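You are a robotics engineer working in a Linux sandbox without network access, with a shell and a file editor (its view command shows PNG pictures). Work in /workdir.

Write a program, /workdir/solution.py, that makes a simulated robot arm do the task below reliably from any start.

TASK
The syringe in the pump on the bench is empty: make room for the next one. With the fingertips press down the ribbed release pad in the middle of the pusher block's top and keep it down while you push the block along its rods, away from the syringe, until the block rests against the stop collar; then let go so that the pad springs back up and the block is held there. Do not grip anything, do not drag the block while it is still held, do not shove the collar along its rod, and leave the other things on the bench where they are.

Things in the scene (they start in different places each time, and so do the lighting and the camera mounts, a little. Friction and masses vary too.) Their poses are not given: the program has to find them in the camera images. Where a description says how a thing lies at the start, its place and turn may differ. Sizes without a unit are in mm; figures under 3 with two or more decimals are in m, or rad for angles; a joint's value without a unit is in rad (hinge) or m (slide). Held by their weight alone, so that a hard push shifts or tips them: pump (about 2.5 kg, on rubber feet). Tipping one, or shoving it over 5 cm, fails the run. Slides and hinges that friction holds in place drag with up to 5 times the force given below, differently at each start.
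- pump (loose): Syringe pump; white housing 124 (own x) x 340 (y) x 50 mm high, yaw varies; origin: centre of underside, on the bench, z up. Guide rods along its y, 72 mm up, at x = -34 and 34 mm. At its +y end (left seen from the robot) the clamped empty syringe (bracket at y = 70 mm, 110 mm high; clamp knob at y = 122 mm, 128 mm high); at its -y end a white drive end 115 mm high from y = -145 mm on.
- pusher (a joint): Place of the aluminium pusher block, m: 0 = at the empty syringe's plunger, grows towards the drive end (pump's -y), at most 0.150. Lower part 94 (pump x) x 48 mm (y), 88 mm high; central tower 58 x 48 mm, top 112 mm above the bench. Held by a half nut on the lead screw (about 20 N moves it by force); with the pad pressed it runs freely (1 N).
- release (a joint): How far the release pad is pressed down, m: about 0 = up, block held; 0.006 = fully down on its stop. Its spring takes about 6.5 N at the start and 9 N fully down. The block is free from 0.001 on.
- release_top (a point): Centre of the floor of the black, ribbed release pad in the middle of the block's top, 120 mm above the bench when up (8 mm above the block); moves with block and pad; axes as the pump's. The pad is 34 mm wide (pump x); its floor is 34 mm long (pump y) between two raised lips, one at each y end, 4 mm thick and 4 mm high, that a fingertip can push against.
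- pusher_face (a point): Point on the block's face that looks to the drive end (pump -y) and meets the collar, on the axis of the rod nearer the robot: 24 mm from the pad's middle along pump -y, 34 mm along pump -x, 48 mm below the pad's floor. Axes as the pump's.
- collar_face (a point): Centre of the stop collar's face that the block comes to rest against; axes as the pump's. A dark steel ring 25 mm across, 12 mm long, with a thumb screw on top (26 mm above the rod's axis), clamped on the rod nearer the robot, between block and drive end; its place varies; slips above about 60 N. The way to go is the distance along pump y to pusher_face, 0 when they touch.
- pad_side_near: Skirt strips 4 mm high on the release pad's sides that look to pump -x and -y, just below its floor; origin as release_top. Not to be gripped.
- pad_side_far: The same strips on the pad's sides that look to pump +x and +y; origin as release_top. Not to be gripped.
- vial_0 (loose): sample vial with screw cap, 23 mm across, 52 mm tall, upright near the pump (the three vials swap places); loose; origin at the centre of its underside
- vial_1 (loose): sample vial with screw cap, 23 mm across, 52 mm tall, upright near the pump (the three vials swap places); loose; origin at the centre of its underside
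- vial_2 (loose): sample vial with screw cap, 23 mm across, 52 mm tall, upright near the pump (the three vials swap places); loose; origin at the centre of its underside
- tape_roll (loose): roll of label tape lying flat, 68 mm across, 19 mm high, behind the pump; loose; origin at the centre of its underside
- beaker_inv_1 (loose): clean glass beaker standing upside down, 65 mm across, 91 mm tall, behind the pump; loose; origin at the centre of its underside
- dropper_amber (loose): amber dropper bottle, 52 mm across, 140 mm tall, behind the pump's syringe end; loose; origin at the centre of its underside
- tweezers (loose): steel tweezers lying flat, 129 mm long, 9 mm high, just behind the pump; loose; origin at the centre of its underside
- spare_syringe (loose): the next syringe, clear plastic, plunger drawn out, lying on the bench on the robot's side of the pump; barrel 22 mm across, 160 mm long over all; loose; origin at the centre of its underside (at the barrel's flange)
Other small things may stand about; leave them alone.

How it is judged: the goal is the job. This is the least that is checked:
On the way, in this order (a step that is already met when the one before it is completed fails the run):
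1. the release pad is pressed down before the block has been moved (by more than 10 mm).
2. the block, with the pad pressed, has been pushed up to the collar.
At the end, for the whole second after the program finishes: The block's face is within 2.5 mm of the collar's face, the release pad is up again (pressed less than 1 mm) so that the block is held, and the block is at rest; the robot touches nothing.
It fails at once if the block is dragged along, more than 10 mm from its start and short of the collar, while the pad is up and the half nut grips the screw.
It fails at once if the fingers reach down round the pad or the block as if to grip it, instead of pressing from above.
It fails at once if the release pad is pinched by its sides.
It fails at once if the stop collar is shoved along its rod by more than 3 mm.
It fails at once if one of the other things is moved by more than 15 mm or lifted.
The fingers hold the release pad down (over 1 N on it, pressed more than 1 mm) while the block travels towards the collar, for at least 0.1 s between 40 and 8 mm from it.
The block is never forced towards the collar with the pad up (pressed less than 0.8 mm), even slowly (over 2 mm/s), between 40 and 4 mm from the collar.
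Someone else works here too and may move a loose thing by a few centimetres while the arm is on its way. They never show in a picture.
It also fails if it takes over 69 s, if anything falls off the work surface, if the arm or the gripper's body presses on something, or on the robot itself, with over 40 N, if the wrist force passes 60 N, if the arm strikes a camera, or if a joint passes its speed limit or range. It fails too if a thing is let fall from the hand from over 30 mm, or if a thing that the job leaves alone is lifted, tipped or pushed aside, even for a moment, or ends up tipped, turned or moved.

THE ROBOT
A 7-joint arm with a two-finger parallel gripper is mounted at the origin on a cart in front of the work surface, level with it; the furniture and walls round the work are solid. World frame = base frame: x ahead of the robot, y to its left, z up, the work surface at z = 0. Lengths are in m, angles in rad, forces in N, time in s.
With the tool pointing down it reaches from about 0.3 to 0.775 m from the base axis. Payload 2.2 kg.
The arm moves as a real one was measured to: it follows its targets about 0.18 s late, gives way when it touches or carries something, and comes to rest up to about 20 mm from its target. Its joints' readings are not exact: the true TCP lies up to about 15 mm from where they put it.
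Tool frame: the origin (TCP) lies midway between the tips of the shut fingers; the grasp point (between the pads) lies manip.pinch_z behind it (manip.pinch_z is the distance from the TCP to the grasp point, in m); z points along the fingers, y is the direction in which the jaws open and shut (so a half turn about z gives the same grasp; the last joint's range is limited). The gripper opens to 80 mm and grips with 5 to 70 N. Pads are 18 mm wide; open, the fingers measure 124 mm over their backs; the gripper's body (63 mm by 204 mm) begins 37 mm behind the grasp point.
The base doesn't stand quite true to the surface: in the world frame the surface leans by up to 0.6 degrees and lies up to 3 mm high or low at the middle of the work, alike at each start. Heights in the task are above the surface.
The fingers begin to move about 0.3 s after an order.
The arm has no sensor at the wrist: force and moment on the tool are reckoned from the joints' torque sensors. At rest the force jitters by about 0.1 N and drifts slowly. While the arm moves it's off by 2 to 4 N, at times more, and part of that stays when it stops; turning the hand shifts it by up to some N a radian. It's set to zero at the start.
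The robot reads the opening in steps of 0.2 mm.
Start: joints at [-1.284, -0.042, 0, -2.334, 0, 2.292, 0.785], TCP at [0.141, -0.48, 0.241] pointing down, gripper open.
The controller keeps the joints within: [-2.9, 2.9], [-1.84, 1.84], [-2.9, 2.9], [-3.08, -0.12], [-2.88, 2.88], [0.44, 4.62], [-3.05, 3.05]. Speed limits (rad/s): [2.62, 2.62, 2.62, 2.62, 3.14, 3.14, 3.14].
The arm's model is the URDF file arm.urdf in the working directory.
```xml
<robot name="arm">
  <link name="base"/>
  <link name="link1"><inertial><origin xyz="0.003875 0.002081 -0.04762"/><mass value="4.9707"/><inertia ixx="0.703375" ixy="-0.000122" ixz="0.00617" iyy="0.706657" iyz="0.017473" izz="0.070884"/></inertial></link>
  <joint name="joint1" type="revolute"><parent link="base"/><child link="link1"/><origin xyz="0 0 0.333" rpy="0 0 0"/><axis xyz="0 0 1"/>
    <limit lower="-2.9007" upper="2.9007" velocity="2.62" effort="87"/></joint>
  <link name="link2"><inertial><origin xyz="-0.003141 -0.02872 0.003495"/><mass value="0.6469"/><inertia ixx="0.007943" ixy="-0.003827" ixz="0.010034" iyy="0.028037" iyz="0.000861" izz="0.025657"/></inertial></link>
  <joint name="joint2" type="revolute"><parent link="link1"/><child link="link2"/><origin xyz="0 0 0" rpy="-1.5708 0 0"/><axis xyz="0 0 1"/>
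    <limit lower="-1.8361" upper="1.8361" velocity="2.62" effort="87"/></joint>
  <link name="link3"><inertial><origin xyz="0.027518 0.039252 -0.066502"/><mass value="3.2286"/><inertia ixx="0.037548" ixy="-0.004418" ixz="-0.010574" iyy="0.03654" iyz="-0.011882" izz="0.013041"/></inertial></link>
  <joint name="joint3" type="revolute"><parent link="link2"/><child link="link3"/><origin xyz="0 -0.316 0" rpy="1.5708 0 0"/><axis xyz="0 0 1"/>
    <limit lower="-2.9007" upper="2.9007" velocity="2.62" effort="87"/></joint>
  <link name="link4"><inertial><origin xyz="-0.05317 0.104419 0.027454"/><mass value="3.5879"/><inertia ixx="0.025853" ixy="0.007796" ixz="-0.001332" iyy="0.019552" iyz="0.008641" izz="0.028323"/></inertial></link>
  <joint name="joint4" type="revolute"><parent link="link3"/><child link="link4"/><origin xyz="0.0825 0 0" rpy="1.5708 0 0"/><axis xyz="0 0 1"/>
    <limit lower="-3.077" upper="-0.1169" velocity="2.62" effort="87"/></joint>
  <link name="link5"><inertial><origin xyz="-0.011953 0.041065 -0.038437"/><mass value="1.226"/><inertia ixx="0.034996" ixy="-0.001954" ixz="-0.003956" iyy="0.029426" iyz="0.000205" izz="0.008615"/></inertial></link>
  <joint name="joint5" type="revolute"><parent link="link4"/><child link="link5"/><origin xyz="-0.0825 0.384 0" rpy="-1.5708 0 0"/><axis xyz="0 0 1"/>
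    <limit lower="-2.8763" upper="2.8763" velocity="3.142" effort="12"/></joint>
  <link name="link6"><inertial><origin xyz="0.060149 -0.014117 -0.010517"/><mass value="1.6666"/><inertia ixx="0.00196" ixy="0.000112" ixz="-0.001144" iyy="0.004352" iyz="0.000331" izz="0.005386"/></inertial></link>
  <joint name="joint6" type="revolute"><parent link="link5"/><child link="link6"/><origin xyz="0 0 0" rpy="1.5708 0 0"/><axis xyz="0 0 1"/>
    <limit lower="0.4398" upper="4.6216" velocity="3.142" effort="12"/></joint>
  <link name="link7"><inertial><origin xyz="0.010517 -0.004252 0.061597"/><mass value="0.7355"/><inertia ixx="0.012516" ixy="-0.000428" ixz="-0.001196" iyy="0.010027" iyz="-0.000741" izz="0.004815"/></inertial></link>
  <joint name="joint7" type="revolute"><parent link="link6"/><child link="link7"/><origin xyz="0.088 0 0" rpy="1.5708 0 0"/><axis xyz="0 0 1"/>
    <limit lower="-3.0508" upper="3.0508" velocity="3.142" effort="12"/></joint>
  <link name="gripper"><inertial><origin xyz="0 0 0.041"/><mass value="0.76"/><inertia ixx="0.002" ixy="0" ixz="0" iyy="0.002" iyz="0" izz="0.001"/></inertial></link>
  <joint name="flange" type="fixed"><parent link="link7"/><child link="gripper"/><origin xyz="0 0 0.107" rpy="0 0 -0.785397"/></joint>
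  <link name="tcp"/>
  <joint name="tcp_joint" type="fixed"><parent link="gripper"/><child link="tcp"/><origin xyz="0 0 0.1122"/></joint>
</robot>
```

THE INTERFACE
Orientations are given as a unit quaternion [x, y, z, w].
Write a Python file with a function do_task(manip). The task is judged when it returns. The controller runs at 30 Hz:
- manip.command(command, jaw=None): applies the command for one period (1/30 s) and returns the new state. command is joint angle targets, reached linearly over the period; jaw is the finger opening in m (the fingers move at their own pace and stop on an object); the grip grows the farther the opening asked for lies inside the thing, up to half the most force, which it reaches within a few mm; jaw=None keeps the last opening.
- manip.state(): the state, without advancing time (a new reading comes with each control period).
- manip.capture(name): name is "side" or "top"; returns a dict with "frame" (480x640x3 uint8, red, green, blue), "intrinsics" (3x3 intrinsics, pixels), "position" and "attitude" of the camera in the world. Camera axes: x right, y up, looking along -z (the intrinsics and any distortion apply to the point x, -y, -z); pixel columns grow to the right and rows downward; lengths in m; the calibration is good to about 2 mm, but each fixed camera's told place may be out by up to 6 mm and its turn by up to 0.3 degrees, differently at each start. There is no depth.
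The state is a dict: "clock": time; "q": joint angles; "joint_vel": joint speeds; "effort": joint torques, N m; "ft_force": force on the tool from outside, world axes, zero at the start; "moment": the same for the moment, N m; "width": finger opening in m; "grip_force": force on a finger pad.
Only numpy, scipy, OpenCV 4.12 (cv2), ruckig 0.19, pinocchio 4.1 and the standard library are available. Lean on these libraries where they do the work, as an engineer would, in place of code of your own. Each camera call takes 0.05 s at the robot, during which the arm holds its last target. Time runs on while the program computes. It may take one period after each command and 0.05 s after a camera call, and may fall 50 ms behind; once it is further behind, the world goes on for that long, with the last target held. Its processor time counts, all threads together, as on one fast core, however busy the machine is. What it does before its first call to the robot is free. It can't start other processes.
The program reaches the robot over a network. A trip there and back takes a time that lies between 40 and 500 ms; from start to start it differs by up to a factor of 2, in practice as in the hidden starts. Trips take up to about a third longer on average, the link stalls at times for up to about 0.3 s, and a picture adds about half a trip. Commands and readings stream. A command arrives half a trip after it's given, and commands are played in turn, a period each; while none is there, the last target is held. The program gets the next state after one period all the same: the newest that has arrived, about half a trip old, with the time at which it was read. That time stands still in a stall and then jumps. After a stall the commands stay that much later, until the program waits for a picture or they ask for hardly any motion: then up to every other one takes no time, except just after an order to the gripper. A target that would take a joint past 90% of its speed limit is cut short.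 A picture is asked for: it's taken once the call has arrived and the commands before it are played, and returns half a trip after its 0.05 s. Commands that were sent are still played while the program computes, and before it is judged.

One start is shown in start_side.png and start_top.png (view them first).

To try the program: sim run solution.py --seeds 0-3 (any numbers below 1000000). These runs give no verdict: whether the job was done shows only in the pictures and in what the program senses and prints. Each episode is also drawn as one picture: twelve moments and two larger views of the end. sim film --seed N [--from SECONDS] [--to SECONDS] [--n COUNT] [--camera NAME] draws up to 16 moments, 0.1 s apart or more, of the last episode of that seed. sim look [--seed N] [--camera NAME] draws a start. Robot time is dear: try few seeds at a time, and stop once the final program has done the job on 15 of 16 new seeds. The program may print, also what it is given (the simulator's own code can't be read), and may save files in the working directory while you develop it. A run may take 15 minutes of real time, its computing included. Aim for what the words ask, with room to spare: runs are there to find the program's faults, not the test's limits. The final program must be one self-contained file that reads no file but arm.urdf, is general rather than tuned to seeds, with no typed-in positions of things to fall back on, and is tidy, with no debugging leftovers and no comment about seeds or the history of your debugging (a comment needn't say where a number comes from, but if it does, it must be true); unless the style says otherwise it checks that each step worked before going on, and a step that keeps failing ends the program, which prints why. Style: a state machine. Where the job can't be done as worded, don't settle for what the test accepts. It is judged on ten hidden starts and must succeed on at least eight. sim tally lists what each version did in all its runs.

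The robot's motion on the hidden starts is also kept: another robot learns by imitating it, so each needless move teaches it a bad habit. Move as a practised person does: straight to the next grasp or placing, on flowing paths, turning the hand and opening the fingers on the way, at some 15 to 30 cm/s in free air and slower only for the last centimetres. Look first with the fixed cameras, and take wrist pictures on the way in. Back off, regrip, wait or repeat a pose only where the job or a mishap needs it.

View /workdir/start_side.png

View /workdir/start_top.png

```bash
cd /workdir; ls -la; cat arm.urdf | head -80; sim --help; which python python3; python3 --version; nproc
```

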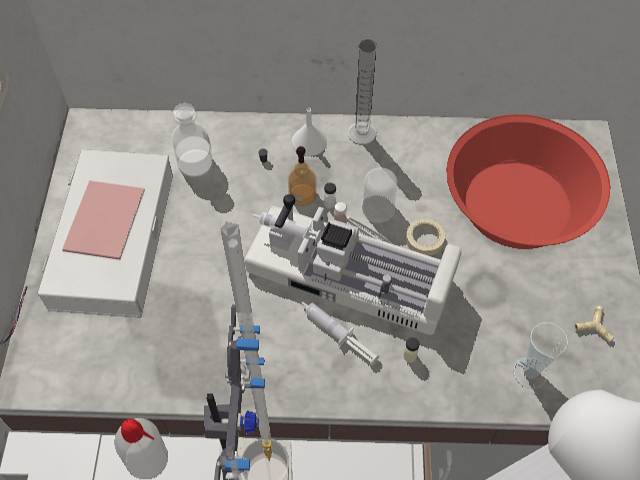

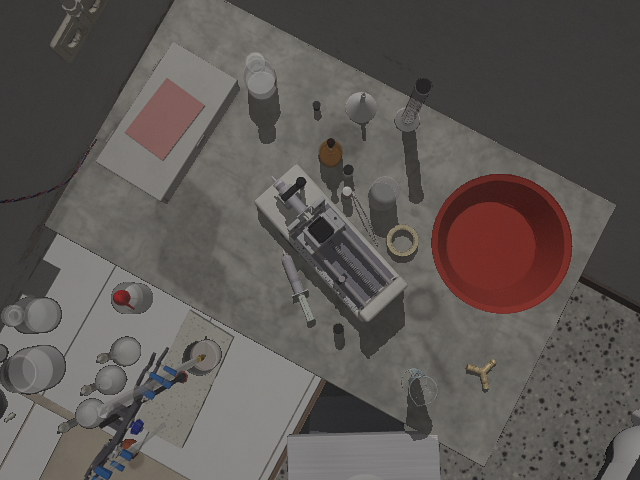

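```text
total 824
drwxr-xr-x  3 agent agent   4096 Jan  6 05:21 .
drwxr-xr-x 23 root  root    4096 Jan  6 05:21 ..
-rw-r--r--  1 agent agent   3568 Jan  1  1970 arm.urdf
drwxr-xr-x  2 agent agent   4096 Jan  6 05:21 pics
-rw-r--r--  1 agent agent 398670 Jan  1  1970 start_side.png
-rw-r--r--  1 agent agent 422124 Jan  1  1970 start_top.png
<robot name="arm">
  <link name="base"/>
  <link name="link1"><inertial><origin xyz="0.003875 0.002081 -0.04762"/><mass value="4.9707"/><inertia ixx="0.703375" ixy="-0.000122" ixz="0.00617" iyy="0.706657" iyz="0.017473" izz="0.070884"/></inertial></link>
  <joint name="joint1" type="revolute"><parent link="base"/><child link="link1"/><origin xyz="0 0 0.333" rpy="0 0 0"/><axis xyz="0 0 1"/>
    <limit lower="-2.9007" upper="2.9007" velocity="2.62" effort="87"/></joint>
  <link name="link2"><inertial><origin xyz="-0.003141 -0.02872 0.003495"/><mass value="0.6469"/><inertia ixx="0.007943" ixy="-0.003827" ixz="0.010034" iyy="0.028037" iyz="0.000861" izz="0.025657"/></inertial></link>
  <joint name="joint2" type="revolute"><parent link="link1"/><child link="link2"/><origin xyz="0 0 0" rpy="-1.5708 0 0"/><axis xyz="0 0 1"/>
    <limit lower="-1.8361" upper="1.8361" velocity="2.62" effort="87"/></joint>
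  <link name="link3"><inertial><origin xyz="0.027518 0.039252 -0.066502"/><mass value="3.2286"/><inertia ixx="0.037548" ixy="-0.004418" ixz="-0.010574" iyy="0.03654" iyz="-0.011882" izz="0.013041"/></inertial></link>
  <joint name="joint3" type="revolute"><parent link="link2"/><child link="link3"/><origin xyz="0 -0.316 0" rpy="1.5708 0 0"/><axis xyz="0 0 1"/>
    <limit lower="-2.9007" upper="2.9007" velocity="2.62" effort="87"/></joint>
  <link name="link4"><inertial><origin xyz="-0.05317 0.104419 0.027454"/><mass value="3.5879"/><inertia ixx="0.025853" ixy="0.007796" ixz="-0.001332" iyy="0.019552" iyz="0.008641" izz="0.028323"/></inertial></link>
  <joint name="joint4" type="revolute"><parent link="link3"/><child link="link4"/><origin xyz="0.0825 0 0" rpy="1.5708 0 0"/><axis xyz="0 0 1"/>
    <limit lower="-3.077" upper="-0.1169" velocity="2.62" effort="87"/></joint>
  <link name="link5"><inertial><origin xyz="-0.011953 0.041065 -0.038437"/><mass value="1.226"/><inertia ixx="0.034996" ixy="-0.001954" ixz="-0.003956" iyy="0.029426" iyz="0.000205" izz="0.008615"/></inertial></link>
  <joint name="joint5" type="revolute"><parent link="link4"/><child link="link5"/><origin xyz="-0.0825 0.384 0" rpy="-1.5708 0 0"/><axis xyz="0 0 1"/>
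    <limit lower="-2.8763" upper="2.8763" velocity="3.142" effort="12"/></joint>
  <link name="link6"><inertial><origin xyz="0.060149 -0.014117 -0.010517"/><mass value="1.6666"/><inertia ixx="0.00196" ixy="0.000112" ixz="-0.001144" iyy="0.004352" iyz="0.000331" izz="0.005386"/></inertial></link>
  <joint name="joint6" type="revolute"><parent link="link5"/><child link="link6"/><origin xyz="0 0 0" rpy="1.5708 0 0"/><axis xyz="0 0 1"/>
    <limit lower="0.4398" upper="4.6216" velocity="3.142" effort="12"/></joint>
  <link name="link7"><inertial><origin xyz="0.010517 -0.004252 0.061597"/><mass value="0.7355"/><inertia ixx="0.012516" ixy="-0.000428" ixz="-0.001196" iyy="0.010027" iyz="-0.000741" izz="0.004815"/></inertial></link>
  <joint name="joint7" type="revolute"><parent link="link6"/><child link="link7"/><origin xyz="0.088 0 0" rpy="1.5708 0 0"/><axis xyz="0 0 1"/>
    <limit lower="-3.0508" upper="3.0508" velocity="3.142" effort="12"/></joint>
  <link name="gripper"><inertial><origin xyz="0 0 0.041"/><mass value="0.76"/><inertia ixx="0.002" ixy="0" ixz="0" iyy="0.002" iyz="0" izz="0.001"/></inertial></link>
  <joint name="flange" type="fixed"><parent link="link7"/><child link="gripper"/><origin xyz="0 0 0.107" rpy="0 0 -0.785397"/></joint>
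  <link name="tcp"/>
  <joint name="tcp_joint" type="fixed"><parent link="gripper"/><child link="tcp"/><origin xyz="0 0 0.1122"/></joint>
</robot>usage: sim [-h] {run,look,film,tally} ...

positional arguments:
  {run,look,film,tally}

options:
  -h, --help            show this help message and exit
/bin/python
/bin/python3
Python 3.13.15
4
```

```bash
cd /workdir; ls pics; for c in run look film tally; do sim $c --help; done; python -c "import matplotlib; print(matplotlib.__version__)"; pip list 2>/dev/null
```

```bash
cd /workdir; python -c "
import cv2
for n,(x,y) in (('side',(230,170)),('top',(220,150))):
    im=cv2.imread(f'start_{n}.png'); c=im[y:y+190,x:x+250]
    cv2.imwrite(f'/tmp/{n}_z.png',cv2.resize(c,None,fx=5,fy=5,interpolation=cv2.INTER_CUBIC))
"
```

```text
usage: sim run [-h] [--seeds SEEDS] [--film] program

positional arguments:
  program

options:
  -h, --help     show this help message and exit
  --seeds SEEDS
  --film
usage: sim look [-h] [--seed SEED] [--camera CAMERA]

options:
  -h, --help       show this help message and exit
  --seed SEED
  --camera CAMERA
usage: sim film [-h] [--seed SEED] [--from START] [--to STOP] [--n N]
                [--camera CAMERA]

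options:
  -h, --help       show this help message and exit
  --seed SEED
  --from START
  --to STOP
  --n N
  --camera CAMERA
usage: sim tally [-h] [program]

positional arguments:
  program

options:
  -h, --help  show this help message and exit
Traceback (most recent call last):
  File "<string>", line 1, in <module>
    import matplotlib; print(matplotlib.__version__)
    ^^^^^^^^^^^^^^^^^
ModuleNotFoundError: No module named 'matplotlib'
```

View /tmp/side_z.png

View /tmp/top_z.png

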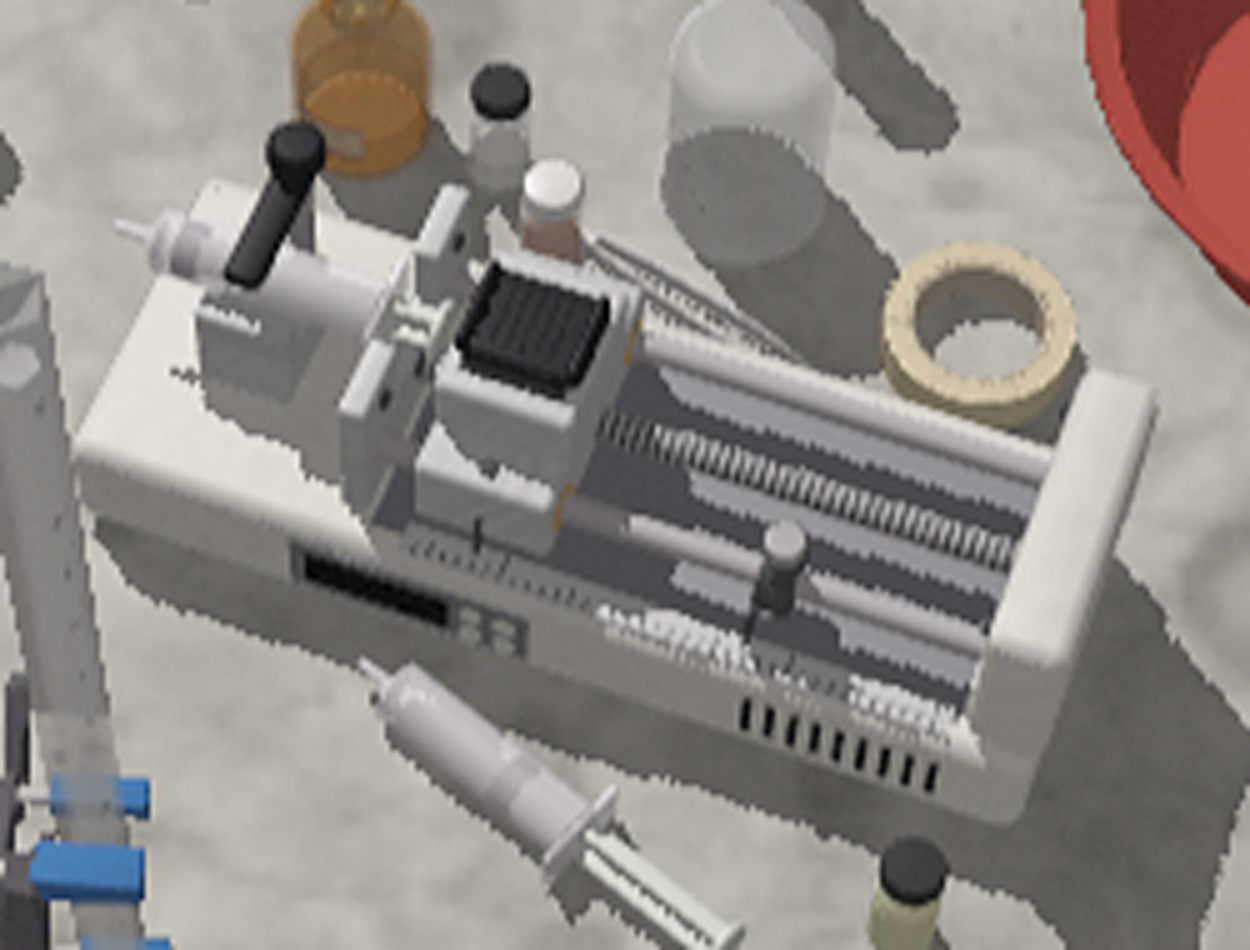

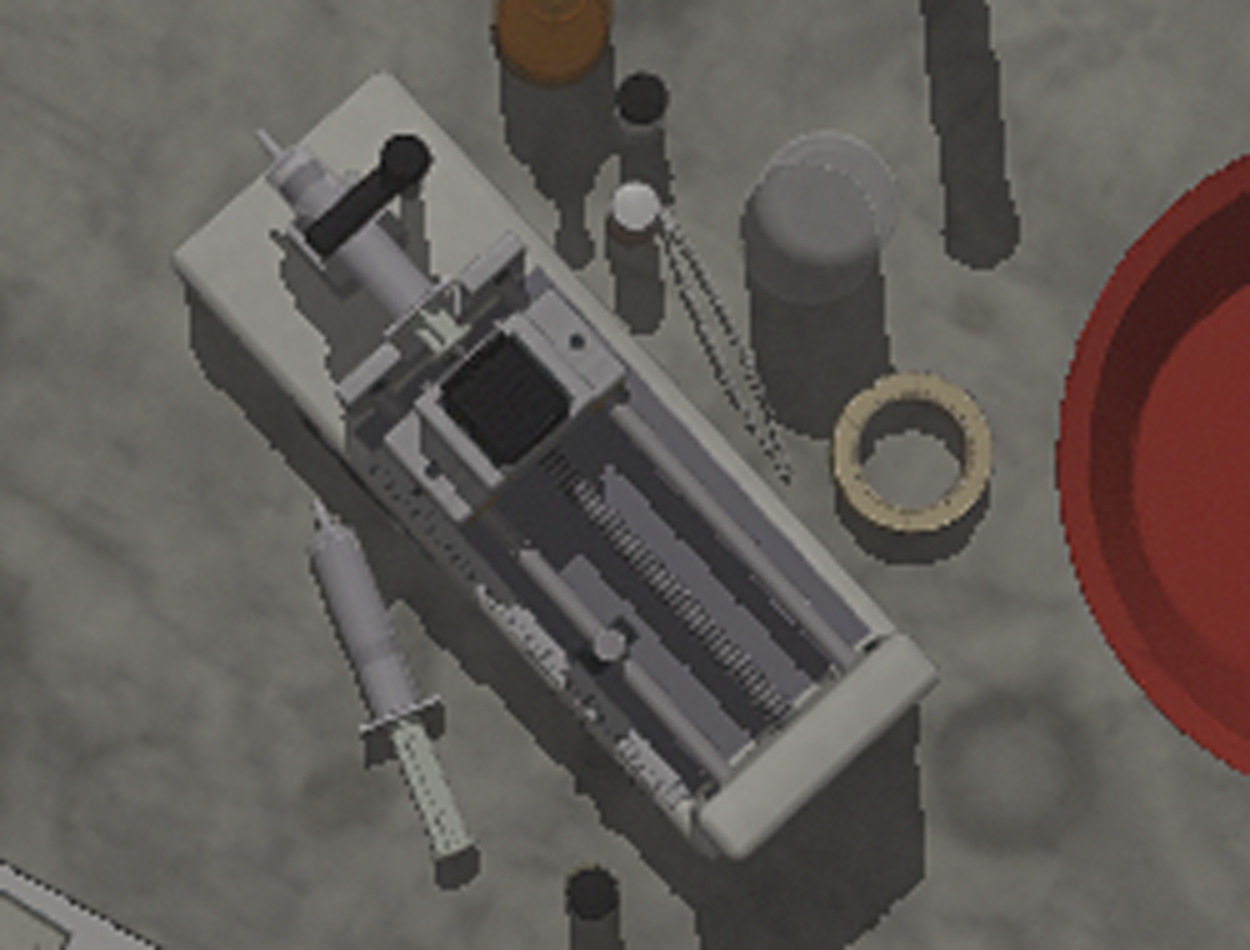

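```bash
cd /workdir; mkdir -p dev data; cat > dev/grab.py <<'E'
import numpy as np, pickle, time, os
def do_task(manip):
    s=manip.state(); print(s); print([a for a in dir(manip) if not a.startswith('_')], manip.pinch_z)
    out={}
    for n in ('side','top'):
        c=manip.capture(n); out[n]=c
        print(n,{k:v for k,v in c.items() if k!='frame'}, manip.state()['clock'])
    pickle.dump(out,open(f'data/grab_{time.time_ns()}.pkl','wb'))
E
time sim run dev/grab.py --seeds 0-5; ls data pics
```

```text
seed 0: ran (2.02 s)
  peaks (forces smoothed over 0.04 s; joint_speed as a share of its limit): {'wrist_N': 0.05, 'joint_speed': 0.0}
  printed:
    {'clock': 0.0, 'q': array([-1.28410338e+00, -4.25715484e-02,  1.06754225e-04, -2.33904874e+00,
           -2.38248142e-07,  2.29247497e+00,  7.85406626e-01]), 'joint_vel': array([-3.14004238e-03, -1.42742339e-03, -2.51250069e-03,  2.92941722e-05,
            1.75952452e-03,  4.29062545e-03,  1.98377651e-04]), 'effort': array([  0.19432594, -27.09927222,   0.15966432,  21.19052464,
             0.45960945,   2.41129468,  -0.04274744]), 'ft_force': array([0., 0., 0.]), 'moment': array([-0.00252094, -0.00163064, -0.00379189]), 'grip_force': 0.0, 'width': 0.0804}
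    ['Unreachable', 'capture', 'command', 'pinch_z', 'state'] 0.0088
    side {'intrinsics': array([[808.89516555,   0.        , 319.52456721],
           [  0.        , 808.89516555, 240.89964958],
           [  0.        ,   0.        ,   1.        ]]), 'position': array([-0.02845292,  0.42881022,  1.21476007]), 'attitude': array([-0.13666818,  0.2411837 ,  0.83622199, -0.4731649 ])} 0.2667
    top {'intrinsics': array([[650.68600266,   0.        , 318.44204398],
           [  0.        , 650.68600266, 233.45212213],
           [  0.        ,   0.        ,   1.        ]]), 'position': array([0.45246499, 0.10810548, 1.40396388]), 'attitude': array([ 0.03530922, -0.0422292 , -0.70489276,  0.70717477])} 0.625
seed 1: ran (2.28 s)
  peaks (forces smoothed over 0.04 s; joint_speed as a share of its limit): {'wrist_N': 0.05, 'joint_speed': 0.0}
  printed:
    {'clock': 0.0, 'q': array([-1.28409910e+00, -4.25676300e-02,  1.00791494e-04, -2.33905299e+00,
            9.69561733e-07,  2.29248628e+00,  7.85398175e-01]), 'joint_vel': array([-0.0026762 , -0.00024943,  0.00353925,  0.00277337,  0.00215769,
            0.00188291,  0.00110713]), 'effort': array([  0.19484589, -27.09540331,   0.16152424,  21.19513014,
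             0.46305582,   2.41278061,  -0.04280801]), 'ft_force': array([0., 0., 0.]), 'moment': array([ 0.00374187, -0.00856124,  0.00253293]), 'grip_force': 0.0, 'width': 0.0804}
    ['Unreachable', 'capture', 'command', 'pinch_z', 'state'] 0.0088
    side {'intrinsics': array([[808.89516555,   0.        , 319.52456721],
           [  0.        , 808.89516555, 240.89964958],
           [  0.        ,   0.        ,   1.        ]]), 'position': array([-0.01075433,  0.43398909,  1.23783282]), 'attitude': array([-0.12708075,  0.23657025,  0.84304348, -0.46600718])} 0.35
    top {'intrinsics': array([[650.68600266,   0.        , 318.44204398],
           [  0.        , 650.68600266, 233.45212213],
           [  0.        ,   0.        ,   1.        ]]), 'position': array([0.45221891, 0.09737896, 1.39956798]), 'attitude': array([-0.02523016,  0.03502507,  0.71300278, -0.69983121])} 0.8417
seed 2: ran (2.48 s)
  peaks (forces smoothed over 0.04 s; joint_speed as a share of its limit): {'wrist_N': 0.05, 'joint_speed': 0.0}
  printed:
    {'clock': 0.0, 'q': array([-1.28409335e+00, -4.25674836e-02,  1.03541399e-04, -2.33904914e+00,
           -3.68220935e-06,  2.29248971e+00,  7.85401025e-01]), 'joint_vel': array([ 0.00200926,  0.00101616,  0.00201539, -0.00228318,  0.00176612,
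            0.00026442,  0.00012662]), 'effort': array([  0.19425615, -27.09895453,   0.15574186,  21.19048244,
             0.46066938,   2.41155726,  -0.04693227]), 'ft_force': array([0., 0., 0.]), 'moment': array([ 0.00094238,  0.00491645, -0.00267768]), 'grip_force': 0.0, 'width': 0.0804}
    ['Unreachable', 'capture', 'command', 'pinch_z', 'state'] 0.0088
    side {'intrinsics': array([[808.89516555,   0.        , 319.52456721],
           [  0.        , 808.89516555, 240.89964958],
           [  0.        ,   0.        ,   1.        ]]), 'position': array([-0.00569991,  0.42889674,  1.23293549]), 'attitude': array([-0.14037384,  0.23366833,  0.83114131, -0.48466319])} 0.4167
    top {'intrinsics': array([[650.68600266,   0.        , 318.44204398],
           [  0.        , 650.68600266, 233.45212213],
           [  0.        ,   0.        ,   1.        ]]), 'position': array([0.43863624, 0.09008856, 1.42856552]), 'attitude': array([-0.03629077,  0.03888857,  0.71633769, -0.69572334])} 1.0083
seed 3: ran (2.51 s)
  peaks (forces smoothed over 0.04 s; joint_speed as a share of its limit): {'wrist_N': 0.05, 'joint_speed': 0.0}
  printed:
    {'clock': 0.0, 'q': array([-1.28409749e+00, -4.25682529e-02,  9.92709364e-05, -2.33904962e+00,
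            6.72409151e-06,  2.29248403e+00,  7.85402373e-01]), 'joint_vel': array([ 0.00035353,  0.00164218, -0.00051149, -0.00154464,  0.00022936,
           -0.0024548 , -0.00028703]), 'effort': array([  0.19818409, -27.09730237,   0.15776177,  21.18694915,
             0.46056879,   2.41380287,  -0.04200056]), 'ft_force': array([0., 0., 0.]), 'moment': array([-0.00249038, -0.00346208, -0.00529412]), 'grip_force': 0.0, 'width': 0.0804}
    ['Unreachable', 'capture', 'command', 'pinch_z', 'state'] 0.0088
    side {'intrinsics': array([[808.89516555,   0.        , 319.52456721],
           [  0.        , 808.89516555, 240.89964958],
           [  0.        ,   0.        ,   1.        ]]), 'position': array([-0.02876356,  0.42641382,  1.22976785]), 'attitude': array([-0.1330694 ,  0.23925142,  0.81438908, -0.51168517])} 0.425
    top {'intrinsics': array([[650.68600266,   0.        , 318.44204398],
           [  0.        , 650.68600266, 233.45212213],
           [  0.        ,   0.        ,   1.        ]]), 'position': array([0.45386082, 0.089621  , 1.42340947]), 'attitude': array([-0.03103389,  0.03449282,  0.71066337, -0.70200051])} 1.025
seed 4: ran (2.03 s)
  peaks (forces smoothed over 0.04 s; joint_speed as a share of its limit): {'wrist_N': 0.05, 'joint_speed': 0.0}
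  printed:
    {'clock': 0.0, 'q': array([-1.28409809e+00, -4.25674500e-02,  1.02334037e-04, -2.33904619e+00,
            1.86145401e-06,  2.29248374e+00,  7.85393095e-01]), 'joint_vel': array([-0.00088517, -0.00152233, -0.00134175,  0.00077738,  0.00144591,
           -0.0011602 , -0.00029525]), 'effort': array([  0.19564457, -27.10208565,   0.15634795,  21.19119195,
             0.45880878,   2.4166506 ,  -0.04786951]), 'ft_force': array([0., 0., 0.]), 'moment': array([ 0.00983339, -0.00706275,  0.01055993]), 'grip_force': 0.0, 'width': 0.0804}
    ['Unreachable', 'capture', 'command', 'pinch_z', 'state'] 0.0088
    side {'intrinsics': array([[808.89516555,   0.        , 319.52456721],
           [  0.        , 808.89516555, 240.89964958],
           [  0.        ,   0.        ,   1.        ]]), 'position': array([-0.02173427,  0.43526421,  1.2384398 ]), 'attitude': array([-0.13241817,  0.24620016,  0.82628318, -0.48898569])} 0.2667
    top {'intrinsics': array([[650.68600266,   0.        , 318.44204398],
           [  0.        , 650.68600266, 233.45212213],
           [  0.        ,   0.        ,   1.        ]]), 'position': array([0.45439189, 0.09555816, 1.39616938]), 'attitude': array([-0.03423078,  0.04488198,  0.7171898 , -0.69458811])} 0.6333
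seed 5: ran (2.48 s)
  peaks (forces smoothed over 0.04 s; joint_speed as a share of its limit): {'wrist_N': 0.05, 'joint_speed': 0.0}
  printed:
    {'clock': 0.0, 'q': array([-1.28409717e+00, -4.25719836e-02,  1.01222284e-04, -2.33905614e+00,
            2.67367593e-06,  2.29247836e+00,  7.85391800e-01]), 'joint_vel': array([-1.52387275e-03, -2.92548429e-03,  1.07905247e-03, -2.01532497e-05,
            1.62752748e-03, -4.52540528e-03, -2.13432449e-03]), 'effort': array([  0.19725828, -27.10302534,   0.15989386,  21.18516832,
             0.45811063,   2.41059642,  -0.04116859]), 'ft_force': array([0., 0., 0.]), 'moment': array([-0.00083103,  0.00222442,  0.00356576]), 'grip_force': 0.0, 'width': 0.0804}
    ['Unreachable', 'capture', 'command', 'pinch_z', 'state'] 0.0088
    side {'intrinsics': array([[808.89516555,   0.        , 319.52456721],
           [  0.        , 808.89516555, 240.89964958],
           [  0.        ,   0.        ,   1.        ]]), 'position': array([1.30607776e-04, 4.23680929e-01, 1.22374114e+00]), 'attitude': array([-0.13329975,  0.22648101,  0.83496424, -0.4835    ])} 0.4
    top {'intrinsics': array([[650.68600266,   0.        , 318.44204398],
           [  0.        , 650.68600266, 233.45212213],
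           [  0.        ,   0.        ,   1.        ]]), 'position': array([0.42896214, 0.09598606, 1.42630328]), 'attitude': array([-0.0376933 ,  0.04544656,  0.71261127, -0.6990701 ])} 1.0
6 run
data:
grab_1799212926682353383.pkl
grab_1799212926823939624.pkl
grab_1799212926933048752.pkl
grab_1799212927061811484.pkl
grab_1799212931084517581.pkl
grab_1799212931233816188.pkl

pics:

real	0m10.577s
user	0m0.023s
sys	0m0.007s
```

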